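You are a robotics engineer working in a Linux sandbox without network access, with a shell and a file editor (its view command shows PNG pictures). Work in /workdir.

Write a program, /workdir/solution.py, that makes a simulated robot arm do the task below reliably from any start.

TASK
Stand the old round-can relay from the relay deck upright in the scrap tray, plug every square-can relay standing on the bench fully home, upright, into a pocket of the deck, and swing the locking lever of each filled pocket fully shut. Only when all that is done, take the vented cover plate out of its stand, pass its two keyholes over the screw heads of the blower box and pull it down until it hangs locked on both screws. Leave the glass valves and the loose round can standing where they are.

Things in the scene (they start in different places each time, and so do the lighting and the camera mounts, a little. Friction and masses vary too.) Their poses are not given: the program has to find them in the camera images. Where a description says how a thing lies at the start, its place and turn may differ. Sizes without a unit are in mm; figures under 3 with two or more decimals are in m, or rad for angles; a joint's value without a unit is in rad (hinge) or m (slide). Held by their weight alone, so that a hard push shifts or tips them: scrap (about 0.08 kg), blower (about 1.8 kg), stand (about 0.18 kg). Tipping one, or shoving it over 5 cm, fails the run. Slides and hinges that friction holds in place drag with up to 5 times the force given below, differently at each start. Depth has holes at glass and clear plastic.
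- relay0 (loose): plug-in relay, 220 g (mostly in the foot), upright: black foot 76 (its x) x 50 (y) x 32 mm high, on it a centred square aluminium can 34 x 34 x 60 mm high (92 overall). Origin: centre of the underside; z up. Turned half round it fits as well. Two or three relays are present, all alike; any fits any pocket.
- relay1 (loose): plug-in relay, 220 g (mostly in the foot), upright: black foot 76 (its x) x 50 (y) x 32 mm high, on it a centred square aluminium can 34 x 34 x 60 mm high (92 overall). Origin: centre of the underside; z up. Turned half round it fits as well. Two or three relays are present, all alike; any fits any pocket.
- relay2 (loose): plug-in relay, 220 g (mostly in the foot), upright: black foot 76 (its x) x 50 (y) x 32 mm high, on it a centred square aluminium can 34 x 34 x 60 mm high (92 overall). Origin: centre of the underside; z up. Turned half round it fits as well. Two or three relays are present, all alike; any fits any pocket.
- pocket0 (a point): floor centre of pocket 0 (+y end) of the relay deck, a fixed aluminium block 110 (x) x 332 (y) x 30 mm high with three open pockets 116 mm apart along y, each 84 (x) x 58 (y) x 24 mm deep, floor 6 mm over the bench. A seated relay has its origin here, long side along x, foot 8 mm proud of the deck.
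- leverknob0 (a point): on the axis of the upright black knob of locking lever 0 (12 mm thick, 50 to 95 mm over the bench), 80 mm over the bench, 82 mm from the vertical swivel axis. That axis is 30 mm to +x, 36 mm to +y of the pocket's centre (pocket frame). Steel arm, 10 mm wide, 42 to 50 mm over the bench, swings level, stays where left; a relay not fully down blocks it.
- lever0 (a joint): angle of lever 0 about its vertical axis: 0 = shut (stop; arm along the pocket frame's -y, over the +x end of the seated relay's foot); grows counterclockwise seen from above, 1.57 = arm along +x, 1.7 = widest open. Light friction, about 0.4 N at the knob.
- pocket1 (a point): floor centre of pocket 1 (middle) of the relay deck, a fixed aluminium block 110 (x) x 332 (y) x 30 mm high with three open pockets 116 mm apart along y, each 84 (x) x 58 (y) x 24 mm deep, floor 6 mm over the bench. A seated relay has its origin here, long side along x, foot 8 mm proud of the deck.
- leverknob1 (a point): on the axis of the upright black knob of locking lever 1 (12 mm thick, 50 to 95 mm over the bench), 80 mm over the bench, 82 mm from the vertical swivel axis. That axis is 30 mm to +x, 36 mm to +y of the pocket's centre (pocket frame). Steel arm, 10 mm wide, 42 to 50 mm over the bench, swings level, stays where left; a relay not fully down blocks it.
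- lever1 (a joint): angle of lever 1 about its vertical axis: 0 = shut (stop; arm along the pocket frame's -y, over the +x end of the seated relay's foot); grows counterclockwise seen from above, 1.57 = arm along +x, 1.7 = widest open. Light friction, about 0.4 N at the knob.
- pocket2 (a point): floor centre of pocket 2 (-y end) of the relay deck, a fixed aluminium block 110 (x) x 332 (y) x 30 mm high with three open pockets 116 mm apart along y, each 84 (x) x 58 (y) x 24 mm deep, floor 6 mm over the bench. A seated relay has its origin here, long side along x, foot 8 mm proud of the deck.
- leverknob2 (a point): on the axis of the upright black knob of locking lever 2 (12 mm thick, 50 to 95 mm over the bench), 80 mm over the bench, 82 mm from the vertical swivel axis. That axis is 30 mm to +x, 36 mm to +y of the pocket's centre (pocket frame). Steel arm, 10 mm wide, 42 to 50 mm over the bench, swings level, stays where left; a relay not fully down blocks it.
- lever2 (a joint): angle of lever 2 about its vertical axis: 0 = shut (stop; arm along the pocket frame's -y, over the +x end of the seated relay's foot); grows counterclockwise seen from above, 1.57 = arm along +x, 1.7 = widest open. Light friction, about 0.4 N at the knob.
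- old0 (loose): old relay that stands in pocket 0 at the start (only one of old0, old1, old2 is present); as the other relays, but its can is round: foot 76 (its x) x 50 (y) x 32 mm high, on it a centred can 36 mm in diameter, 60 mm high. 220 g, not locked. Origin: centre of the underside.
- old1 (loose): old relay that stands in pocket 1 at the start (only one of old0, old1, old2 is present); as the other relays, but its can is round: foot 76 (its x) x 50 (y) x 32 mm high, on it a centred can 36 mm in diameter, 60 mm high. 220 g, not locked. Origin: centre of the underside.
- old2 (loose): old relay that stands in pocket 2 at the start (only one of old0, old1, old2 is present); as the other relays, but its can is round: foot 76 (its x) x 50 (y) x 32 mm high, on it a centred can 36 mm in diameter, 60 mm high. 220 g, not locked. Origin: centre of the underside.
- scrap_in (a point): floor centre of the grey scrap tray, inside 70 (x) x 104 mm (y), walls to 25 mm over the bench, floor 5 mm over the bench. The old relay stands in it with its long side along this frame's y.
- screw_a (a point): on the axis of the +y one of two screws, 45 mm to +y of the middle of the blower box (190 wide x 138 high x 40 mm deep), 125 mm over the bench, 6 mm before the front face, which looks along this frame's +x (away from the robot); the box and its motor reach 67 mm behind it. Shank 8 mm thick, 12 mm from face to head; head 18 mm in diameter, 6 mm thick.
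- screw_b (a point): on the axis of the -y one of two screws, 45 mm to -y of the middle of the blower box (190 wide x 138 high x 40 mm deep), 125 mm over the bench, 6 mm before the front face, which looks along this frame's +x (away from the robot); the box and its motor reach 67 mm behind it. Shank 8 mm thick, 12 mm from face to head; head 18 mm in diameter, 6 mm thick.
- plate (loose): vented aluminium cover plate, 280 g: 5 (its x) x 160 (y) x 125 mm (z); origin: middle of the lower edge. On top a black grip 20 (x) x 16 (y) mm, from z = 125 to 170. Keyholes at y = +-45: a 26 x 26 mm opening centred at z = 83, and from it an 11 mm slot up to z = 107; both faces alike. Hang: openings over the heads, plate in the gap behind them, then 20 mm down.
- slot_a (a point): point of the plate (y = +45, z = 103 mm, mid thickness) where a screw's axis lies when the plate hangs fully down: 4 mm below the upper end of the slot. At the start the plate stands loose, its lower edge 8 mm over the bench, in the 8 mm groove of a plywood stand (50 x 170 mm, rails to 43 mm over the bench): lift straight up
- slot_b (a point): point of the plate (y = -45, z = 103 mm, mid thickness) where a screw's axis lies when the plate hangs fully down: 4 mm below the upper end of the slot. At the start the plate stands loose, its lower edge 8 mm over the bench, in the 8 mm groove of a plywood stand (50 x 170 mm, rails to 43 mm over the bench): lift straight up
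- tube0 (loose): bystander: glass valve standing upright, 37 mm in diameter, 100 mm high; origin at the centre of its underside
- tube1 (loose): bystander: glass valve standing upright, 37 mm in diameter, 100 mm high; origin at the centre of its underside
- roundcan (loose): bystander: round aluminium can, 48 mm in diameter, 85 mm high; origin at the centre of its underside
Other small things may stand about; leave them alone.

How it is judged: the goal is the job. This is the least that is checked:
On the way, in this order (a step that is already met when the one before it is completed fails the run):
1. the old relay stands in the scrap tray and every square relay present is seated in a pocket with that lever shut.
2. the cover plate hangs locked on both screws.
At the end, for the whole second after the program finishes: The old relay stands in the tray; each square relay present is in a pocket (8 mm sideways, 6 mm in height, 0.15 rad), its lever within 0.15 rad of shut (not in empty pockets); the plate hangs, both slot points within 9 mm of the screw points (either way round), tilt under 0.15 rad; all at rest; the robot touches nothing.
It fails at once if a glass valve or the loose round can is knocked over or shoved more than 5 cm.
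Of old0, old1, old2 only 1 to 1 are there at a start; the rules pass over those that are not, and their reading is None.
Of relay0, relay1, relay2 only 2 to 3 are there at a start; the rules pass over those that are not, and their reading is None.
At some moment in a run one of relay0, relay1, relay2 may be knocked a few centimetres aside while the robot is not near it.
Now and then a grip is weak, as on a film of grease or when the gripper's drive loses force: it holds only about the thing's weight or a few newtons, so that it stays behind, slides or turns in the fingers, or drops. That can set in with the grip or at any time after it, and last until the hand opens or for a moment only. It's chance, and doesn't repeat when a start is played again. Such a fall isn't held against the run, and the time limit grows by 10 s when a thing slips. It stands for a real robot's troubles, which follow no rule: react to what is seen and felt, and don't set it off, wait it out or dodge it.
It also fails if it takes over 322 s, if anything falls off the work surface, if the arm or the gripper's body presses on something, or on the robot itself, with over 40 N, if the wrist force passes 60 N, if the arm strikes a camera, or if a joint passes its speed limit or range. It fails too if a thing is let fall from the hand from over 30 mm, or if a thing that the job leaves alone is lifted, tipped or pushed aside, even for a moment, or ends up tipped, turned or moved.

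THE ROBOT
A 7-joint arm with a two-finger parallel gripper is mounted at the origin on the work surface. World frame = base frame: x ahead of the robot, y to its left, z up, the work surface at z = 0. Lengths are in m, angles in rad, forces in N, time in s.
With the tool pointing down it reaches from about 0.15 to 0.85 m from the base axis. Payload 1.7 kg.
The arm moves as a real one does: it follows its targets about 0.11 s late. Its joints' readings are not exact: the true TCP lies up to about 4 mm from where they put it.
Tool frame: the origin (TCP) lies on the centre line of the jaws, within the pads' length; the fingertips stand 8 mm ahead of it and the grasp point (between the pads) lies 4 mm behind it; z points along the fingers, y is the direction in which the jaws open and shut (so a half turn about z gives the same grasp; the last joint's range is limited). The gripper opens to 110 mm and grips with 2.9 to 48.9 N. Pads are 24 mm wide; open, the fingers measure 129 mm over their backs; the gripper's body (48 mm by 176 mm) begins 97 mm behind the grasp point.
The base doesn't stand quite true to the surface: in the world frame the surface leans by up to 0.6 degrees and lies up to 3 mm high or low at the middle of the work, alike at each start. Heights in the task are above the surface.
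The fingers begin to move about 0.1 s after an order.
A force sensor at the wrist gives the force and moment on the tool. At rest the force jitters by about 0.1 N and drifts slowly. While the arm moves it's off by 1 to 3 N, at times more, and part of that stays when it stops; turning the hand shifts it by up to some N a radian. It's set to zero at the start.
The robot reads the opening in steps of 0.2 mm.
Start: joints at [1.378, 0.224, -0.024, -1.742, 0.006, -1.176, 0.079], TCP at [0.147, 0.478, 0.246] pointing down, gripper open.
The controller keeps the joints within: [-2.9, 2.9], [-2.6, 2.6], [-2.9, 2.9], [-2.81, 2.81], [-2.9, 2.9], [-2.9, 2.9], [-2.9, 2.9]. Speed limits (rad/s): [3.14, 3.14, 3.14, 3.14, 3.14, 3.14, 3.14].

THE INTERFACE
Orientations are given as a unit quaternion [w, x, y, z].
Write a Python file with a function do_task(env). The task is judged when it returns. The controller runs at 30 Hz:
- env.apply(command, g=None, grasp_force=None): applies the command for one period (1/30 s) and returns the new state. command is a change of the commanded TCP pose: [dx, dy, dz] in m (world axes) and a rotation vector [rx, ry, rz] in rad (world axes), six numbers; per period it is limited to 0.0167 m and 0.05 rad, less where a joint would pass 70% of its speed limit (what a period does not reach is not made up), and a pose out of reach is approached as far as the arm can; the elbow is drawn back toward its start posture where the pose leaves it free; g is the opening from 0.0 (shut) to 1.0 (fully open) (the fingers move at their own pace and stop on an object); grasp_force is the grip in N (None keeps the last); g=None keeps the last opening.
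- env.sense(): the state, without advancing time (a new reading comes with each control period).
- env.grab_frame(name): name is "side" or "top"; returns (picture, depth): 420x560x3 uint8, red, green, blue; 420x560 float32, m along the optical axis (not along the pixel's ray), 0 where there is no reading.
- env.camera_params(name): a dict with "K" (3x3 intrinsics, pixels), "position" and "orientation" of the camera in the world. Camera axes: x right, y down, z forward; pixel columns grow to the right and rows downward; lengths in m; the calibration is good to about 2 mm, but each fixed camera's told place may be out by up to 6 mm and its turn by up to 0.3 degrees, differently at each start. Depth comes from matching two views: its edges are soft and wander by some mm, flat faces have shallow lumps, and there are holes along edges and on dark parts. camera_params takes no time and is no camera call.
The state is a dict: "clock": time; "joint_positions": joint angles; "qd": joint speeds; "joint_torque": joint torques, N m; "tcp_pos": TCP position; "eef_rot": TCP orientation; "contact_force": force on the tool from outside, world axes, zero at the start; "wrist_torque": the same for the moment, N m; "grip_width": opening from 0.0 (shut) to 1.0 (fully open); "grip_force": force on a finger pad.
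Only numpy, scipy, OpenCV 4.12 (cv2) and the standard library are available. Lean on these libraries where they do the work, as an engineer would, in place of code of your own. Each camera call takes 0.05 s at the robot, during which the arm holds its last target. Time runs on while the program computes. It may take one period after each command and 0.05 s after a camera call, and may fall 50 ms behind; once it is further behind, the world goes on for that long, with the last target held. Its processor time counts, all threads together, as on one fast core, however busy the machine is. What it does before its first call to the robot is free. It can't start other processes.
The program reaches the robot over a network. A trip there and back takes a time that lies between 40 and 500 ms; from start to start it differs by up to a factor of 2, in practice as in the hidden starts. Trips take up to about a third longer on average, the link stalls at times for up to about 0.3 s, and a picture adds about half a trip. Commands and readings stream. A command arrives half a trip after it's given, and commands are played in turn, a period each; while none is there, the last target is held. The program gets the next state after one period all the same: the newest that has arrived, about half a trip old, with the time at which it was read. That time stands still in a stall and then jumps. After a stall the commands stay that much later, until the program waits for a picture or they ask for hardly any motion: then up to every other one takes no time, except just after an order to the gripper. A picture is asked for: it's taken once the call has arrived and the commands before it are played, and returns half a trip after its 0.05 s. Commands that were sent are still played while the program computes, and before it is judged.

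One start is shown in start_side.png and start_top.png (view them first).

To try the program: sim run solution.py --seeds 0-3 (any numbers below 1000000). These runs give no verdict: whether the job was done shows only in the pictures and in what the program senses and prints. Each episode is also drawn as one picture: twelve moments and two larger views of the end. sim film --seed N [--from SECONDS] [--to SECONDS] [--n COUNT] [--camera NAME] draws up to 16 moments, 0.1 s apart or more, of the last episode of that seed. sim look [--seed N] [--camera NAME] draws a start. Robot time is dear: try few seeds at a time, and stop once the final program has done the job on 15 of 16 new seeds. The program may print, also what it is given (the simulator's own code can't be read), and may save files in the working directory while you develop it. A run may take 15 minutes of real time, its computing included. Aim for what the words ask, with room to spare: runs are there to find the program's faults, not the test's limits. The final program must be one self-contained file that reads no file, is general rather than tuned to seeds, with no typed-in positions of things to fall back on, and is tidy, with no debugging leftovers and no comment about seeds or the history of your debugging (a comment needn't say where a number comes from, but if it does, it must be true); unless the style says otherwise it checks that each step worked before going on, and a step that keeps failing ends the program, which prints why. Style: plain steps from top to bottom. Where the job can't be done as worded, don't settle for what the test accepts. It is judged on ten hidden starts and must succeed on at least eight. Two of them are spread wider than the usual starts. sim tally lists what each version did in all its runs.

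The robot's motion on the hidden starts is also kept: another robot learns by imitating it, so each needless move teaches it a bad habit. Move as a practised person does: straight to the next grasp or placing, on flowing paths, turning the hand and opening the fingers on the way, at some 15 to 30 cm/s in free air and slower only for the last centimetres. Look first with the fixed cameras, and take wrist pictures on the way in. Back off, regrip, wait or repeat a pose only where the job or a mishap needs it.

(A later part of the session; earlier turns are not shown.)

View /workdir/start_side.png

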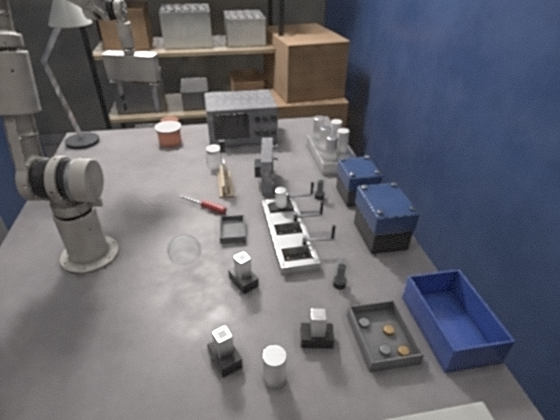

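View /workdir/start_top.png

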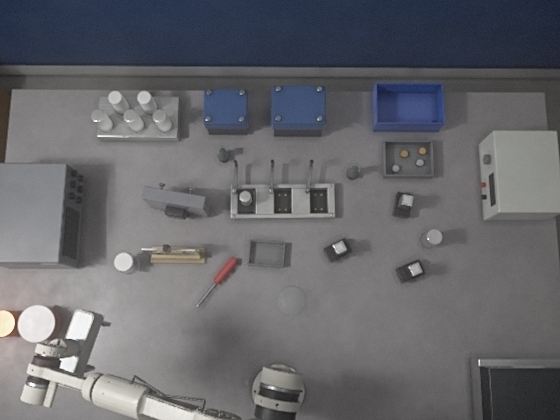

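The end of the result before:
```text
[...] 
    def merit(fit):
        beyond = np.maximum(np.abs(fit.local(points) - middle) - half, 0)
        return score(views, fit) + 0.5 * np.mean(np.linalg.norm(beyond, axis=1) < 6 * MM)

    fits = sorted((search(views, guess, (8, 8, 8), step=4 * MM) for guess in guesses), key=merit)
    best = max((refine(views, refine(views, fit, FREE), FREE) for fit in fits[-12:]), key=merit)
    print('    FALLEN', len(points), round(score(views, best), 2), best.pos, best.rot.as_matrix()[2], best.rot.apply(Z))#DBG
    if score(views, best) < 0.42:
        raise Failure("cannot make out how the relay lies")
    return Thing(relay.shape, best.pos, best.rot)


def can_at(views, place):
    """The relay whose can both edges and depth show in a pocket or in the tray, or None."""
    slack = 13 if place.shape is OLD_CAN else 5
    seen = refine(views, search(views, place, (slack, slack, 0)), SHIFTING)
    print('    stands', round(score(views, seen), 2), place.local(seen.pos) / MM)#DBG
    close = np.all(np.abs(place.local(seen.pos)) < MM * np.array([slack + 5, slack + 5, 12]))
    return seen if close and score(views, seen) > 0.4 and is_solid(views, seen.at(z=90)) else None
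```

```bash
cd /workdir && cat tr.py rec.py; ls data/run_*.pkl | tr '\n' ' '; grep -h "lever" data/out_*.txt | tail -60
```

```bash
cd /workdir && sim tally | tail -15
```

```text
import pickle,sys,numpy as np
np.set_printoptions(suppress=True,precision=1,linewidth=200)
L=pickle.load(open(f'data/run_{sys.argv[1]}.pkl','rb'));a,b=map(float,sys.argv[2:4])
for c,g,s in L['s'][::int(sys.argv[4])]:
    if a<=s['clock']<=b: print(f"{s['clock']:.2f}",s['tcp_pos']*1e3,s['contact_force'],s['wrist_torque']*100,f"g {g:.2f} w {s['grip_width']*110:.1f} f {s['grip_force']:.1f}")


_do_task = do_task
def do_task(env):
    import pickle
    np.set_printoptions(suppress=True, precision=3, linewidth=200)
    log={'s':[],'f':[],'p':{n:env.camera_params(n) for n in('top','side')}}
    class P:
        sense=staticmethod(env.sense);camera_params=staticmethod(env.camera_params)
        def apply(self,c,g=None,grasp_force=None):
            if 'MISHAP' in globals(): g,grasp_force=MISHAP(env.sense(),g,grasp_force)
            s=env.apply(c,g=g,grasp_force=grasp_force);log['s'].append((c,g,s));return s
        def grab_frame(self,n):
            f=env.grab_frame(n);len(log['f'])<34 and log['f'].append((n,f,len(log['s'])));return f
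    try: _do_task(P())
    finally: pickle.dump(log,open('data/run_%s.pkl'%TAG,'wb'))
data/run_0.pkl data/run_1.pkl data/run_10.pkl data/run_103.pkl data/run_104.pkl data/run_12.pkl data/run_16.pkl data/run_2.pkl data/run_22.pkl data/run_3.pkl data/run_30.pkl data/run_38.pkl data/run_39.pkl data/run_4.pkl data/run_5.pkl data/run_6.pkl data/run_7.pkl data/run_8.pkl data/run_9.pkl         lever 1.44 [-0.588  0.145  0.419] 30.8083
        lever 1.24 [-0.751  0.312  0.393] 33.6417
    lever 1.2 [0.175 0.001 0.659]
    lever 1.48 [-0.109 -0.155  0.55 ]
    lever 1.4000000000000001 [-0.377  0.326  0.552]
        lever 1.36 [ 0.018 -0.191  0.59 ] 86.3417
        lever 1.24 [-0.53  -0.337  0.438] 88.975
        lever 1.36 [-1.042  0.264  0.333] 91.8417
        lever 1.44 [ 1.187 -0.4    0.451] 40.625
        lever 1.4 [ 0.346 -0.035  0.346] 43.425
        lever 1.4 [-0.395 -0.03   0.358] 46.3917
        lever 1.52 [0.139 0.095 0.522] 34.7167
        lever 1.48 [-0.101 -0.226  0.508] 37.6833
        lever 1.36 [-0.687 -0.084  0.495] 40.4417
        lever 1.36 [-0.395  0.203  0.352] 43.375
        lever 1.52 [0.299 0.415 0.205] 46.4083
        lever 1.56 [-1.436 -0.077  0.615] 33.3083
        lever 1.44 [-1.651  0.277  0.518] 36.375
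        lever 1.12 [-2.262  0.303  0.5  ] 30.1333
        lever 1.4 [-2.047  0.217  0.571] 33.2667
        lever 1.28 [-2.067 -0.474  0.513] 30.9917
        lever 1.44 [-2.288 -0.033  0.525] 34.1583
    lever 1.32 [-1.815 -0.231  0.598]
    lever 1.32 [-1.797  0.166  0.561]
        lever 1.48 [-0.248 -0.262  0.707] 45.9083
        lever 1.52 [-0.169  0.03   0.466] 48.8667
        lever 1.32 [0.162 0.324 0.428] 51.5333
        lever 1.2 [-1.45   0.019  0.349] 39.75
        lever 1.24 [-1.553 -0.089  0.4  ] 42.55
        lever 1.2 [-1.62   0.348  0.405] 45.3167
        lever 1.44 [ 4.632 -0.087  0.425] 33.7917
        lever 1.28 [2.822 2.279 0.26 ] 36.2917
        lever 1.52 [ 0.614 -0.414  0.557] 49.9083
        lever 1.32 [ 0.159 -0.252  0.537] 52.575
        lever 1.44 [-0.29   0.289  0.491] 55.475
        lever 1.2 [-1.021 -0.066  0.419] 38.3083
        lever 1.4 [-0.578 -0.168  0.506] 41.1667
        lever 1.44 [-0.731 -0.038  0.428] 57.8833
        lever 1.32 [-0.87   0.105  0.453] 60.65
        lever 1.16 [-0.889 -0.027  0.417] 63.2167
        lever 1.36 [-1.612 -0.21   0.45 ] 50.9083
        lever 1.52 [-2.11  -0.02   0.555] 54.3333
        lever 1.16 [-2.191 -0.478  0.418] 57.3083
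        lever 1.32 [0.674 0.148 0.628] 37.8917
        lever 1.36 [ 0.287 -0.115  0.489] 40.7917
```

```text
versions 1-22: 32 runs
version 23, dump.py: 36 runs, on seeds 12-47; peak wrist force 0 N, highest fall 0 mm, largest shift of a thing to be left alone 0 mm
version 24, dev_12.py: 1 runs, on seeds 12; peak wrist force 16 N, highest fall 0 mm, largest shift of a thing to be left alone 0 mm
version 25, dev_16.py: 1 runs, on seeds 16; peak wrist force 12 N, highest fall 0 mm, largest shift of a thing to be left alone 0 mm
version 26, dev_22.py: 1 runs, on seeds 22; peak wrist force 10 N, highest fall 0 mm, largest shift of a thing to be left alone 0 mm
version 27, dev_30.py: 1 runs, on seeds 30; peak wrist force 17 N, highest fall 0 mm, largest shift of a thing to be left alone 1 mm
version 28, dev_38.py: 1 runs, on seeds 38; peak wrist force 29 N, highest fall 0 mm, largest shift of a thing to be left alone 1 mm
version 29, dev_39.py: 1 runs, on seeds 39; peak wrist force 27 N, highest fall 0 mm, largest shift of a thing to be left alone 0 mm
version 30, dev_9.py: 1 runs, on seeds 9; peak wrist force 37 N, highest fall 85 mm, largest shift of a thing to be left alone 0 mm
version 31, dev_7.py: 1 runs, on seeds 7; peak wrist force 19 N, highest fall 81 mm, largest shift of a thing to be left alone 0 mm
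version 32, solution.py as it stands: 8 runs, on seeds 100-107; peak wrist force 61 N, highest fall 0 mm, largest shift of a thing to be left alone 3 mm
version 33, dev_103.py: 1 runs, on seeds 103; peak wrist force 18 N, highest fall 0 mm, largest shift of a thing to be left alone 0 mm
version 34, dev_104.py: 1 runs, on seeds 104; peak wrist force 21 N, highest fall 0 mm, largest shift of a thing to be left alone 0 mm
```

```bash
cd /workdir && cat > lv.py <<'E'
import pickle,sys,numpy as np,re
np.set_printoptions(suppress=True,precision=1,linewidth=250)
for s in sys.argv[1:]:
    L=pickle.load(open(f'data/run_{s}.pkl','rb'))
    T=np.array([x[2]['clock'] for x in L['s']]);W=np.array([x[2]['wrist_torque'] for x in L['s']])
    for l in open(f'data/out_{s}.txt'):
        m=re.match(r'\s+lever .*\] ([\d.]+)',l)
        if m:
            t=float(m.group(1));i=np.searchsorted(T,t)
            f=-W[i-75:i+20,1]/0.2
            print(s,t,(f-np.median(f[:10]))[::3])
E
python3 lv.py 103 104 12 16 22 30 38 39
```

```text
103 40.625 [ 0.   0.   0.   0.   0.   0.1  0.1  0.1  0.1 -0.   0.1  0.4  0.7  1.3  2.4  1.7  1.6  1.8  1.8  1.5  1.4  1.4  1.4  1.5  3.1  6.1  8.2  5.7  2.3 -0.1 -0.1  0. ]
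103 43.425 [ 2.3 -0.   0.   0.1  0.   0.1  0.1  0.1  0.2  0.2  0.2  1.   0.4  0.9  1.1  1.   0.6  0.5  0.4  0.3  0.3  0.5  0.5  0.5  2.2  5.3  7.4  5.4  2.1 -0.1 -0.1  0.3]
103 46.3917 [ 0.   0.4 -0.1  0.1  0.2  0.2  0.2  0.3  0.3  0.4  0.6  2.9  3.7  2.9  3.4  2.1  3.   2.   1.7  1.6  1.7  1.8  1.8  1.7  2.9  5.1  7.3  9.2  7.1  3.2  0.1  0.2]
104 34.7167 [ 0.  -0.  -0.   0.   0.2  0.   0.1  0.   0.1 -0.2  0.   0.   0.2  0.9  1.3  1.4  1.3  1.1  0.8  0.8  0.7  0.7  0.7  0.7  2.6  5.6  7.   3.5 -0.2 -0.1 -0.1  0. ]
104 37.6833 [-0.  -0.   0.   0.   0.1  0.1  0.1  0.1  0.1  0.6  2.9  3.6  1.9  2.6  2.5  2.7  1.9  1.5  1.4  1.6  1.7  1.7  1.7  3.1  5.1  7.3  8.3  4.   0.6  0.   0.2  0.1]
12 40.4417 [ 0.1  0.  -0.  -0.1  0.   0.1  0.1  0.  -0.  -0.1  0.3  1.   1.6  1.8  1.9  1.8  1.7  1.4  1.2  1.2  1.2  1.2  1.1  1.1  2.5  4.9  7.4  9.4  5.8  1.4 -0.1 -0.1]
12 43.375 [-0.1  0.   0.   0.1  0.1  0.   0.1  0.2  0.   0.2  1.5  0.4  0.7  1.3  1.3  1.   1.1  1.2  1.2  1.3  1.4  1.4  1.4  1.4  3.2  5.5  7.3  9.2  4.9  0.7 -0.  -0. ]
12 46.4083 [-0.1 -0.1  0.1  0.   0.  -0.  -0.   0.1  0.1  0.1  0.3  0.7  2.3  1.1  0.9  1.2  1.6  1.5  1.   1.1  1.3  1.4  1.4  1.5  2.9  6.   7.7  9.5  4.5  1.9 -0.1  0.1]
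16 33.3083 [-0.  -0.1  0.1 -0.1  0.1 -0.   0.1  0.1  0.1  0.2  0.6  1.6  1.9  1.9  1.9  1.9  1.8  1.7  1.7  1.7  1.7  1.7  1.7  1.7  2.9  5.9  7.1  4.  -0.1 -0.2 -0.1 -0.1]
16 36.375 [-0.  -0.   0.1  0.1  0.1  0.1  0.2  0.2  0.9  1.8  0.7  1.3  1.8  1.7  1.1  0.8  0.7  0.7  0.8  0.8  0.8  0.8  0.8  0.8  3.2  6.   7.4  3.7  0.1  0.   0.2  0.1]
22 30.9917 [ 0.  -0.1 -0.   0.   0.2  0.   0.  -0.1  0.   0.1  0.2 -0.   0.9  1.1  1.2  1.   1.   0.9  1.   1.   1.   1.   1.1  1.   2.3  4.9  7.2  4.3  0.1 -0.1 -0.1 -0. ]
22 34.1583 [-0.  -0.   0.  -0.   0.1  0.1  0.1  0.3  0.5  1.2  1.2  0.7  1.1  1.   0.8  0.6  0.3  0.3  0.5  0.4  0.5  0.5  0.4  1.8  3.3  5.9  7.8  3.7  0.2 -0.   0.1  0.1]
30 45.9083 [-0.   0.   0.  -0.   0.1  0.1  0.  -0.   0.1  0.5  0.3  1.2  1.9  2.3  2.6  2.7  2.4  2.   1.9  1.9  1.9  1.9  1.9  1.9  4.1  6.8  6.9  3.9 -0.1 -0.1 -0.1  0. ]
30 48.8667 [-0.1 -0.   0.   0.   0.1  0.1  0.   0.1  0.1  0.2  2.2  1.3  1.2  1.9  2.2  1.7  1.7  1.7  1.5  1.6  1.8  1.8  1.8  1.8  3.9  6.5  6.6  3.7 -0.3 -0.2 -0.1  0. ]
30 51.5333 [ 4.4  0.3 -0.1  0.   0.   0.1  0.1  0.1  0.2  0.2  0.2  0.4  2.   0.7  1.   1.4  1.8  1.5  1.1  1.1  1.2  1.4  1.4  1.5  3.   5.7  6.   3.4  0.8  0.1  0.3  0.1]
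38 39.75 [ 0.1 -0.  -0.   0.   0.   0.1  0.1  0.1  0.1  0.1  0.1  0.6  1.9  2.3  2.6  2.5  2.3  2.   1.9  2.   2.1  1.9  1.9  1.8  1.8  4.8  7.4  4.8  0.7 -0.2 -0.   0. ]
38 42.55 [ 0.8 -0.1  0.   0.1  0.   0.1  0.2  0.3  0.2  0.3  0.3  1.8  3.   2.7  2.5  2.5  2.2  1.9  1.8  1.7  1.6  1.6  1.6  1.5  2.8  5.6  7.9  5.   0.7 -0.1 -0.1  0.1]
38 45.3167 [ 2.8 -0.1  0.   0.1  0.1  0.1  0.2  0.3  0.4  0.3  0.4  0.8  2.   2.4  2.2  1.7  1.5  1.4  1.5  1.5  1.4  1.4  1.4  1.3  2.7  5.6  7.8  4.3  1.3  0.1  0.3  0.3]
39 33.7917 [ 0.1  0.  -0.1 -0.   0.1  0.1  0.1  0.2  0.2  0.3  0.4  0.2  0.1  0.4  0.2 -0.3  0.2  0.1  0.1  0.2  0.4  0.4  0.4  0.5  0.5  5.8  9.7 10.6  4.8  0.2  0.   0. ]
39 36.2917 [-3.4  0.5  1.4 -4.4 -9.  -9.2 -9.2 -9.1 -9.1 -9.1 -9.1 -8.9 -8.9 -9.  -8.8 -9.1 -9.4 -8.9 -8.8 -8.  -8.3 -8.4 -8.1 -7.9 -7.7 -4.6 -2.6 -0.8 -5.1 -5.7 -6.  -7.6]
```

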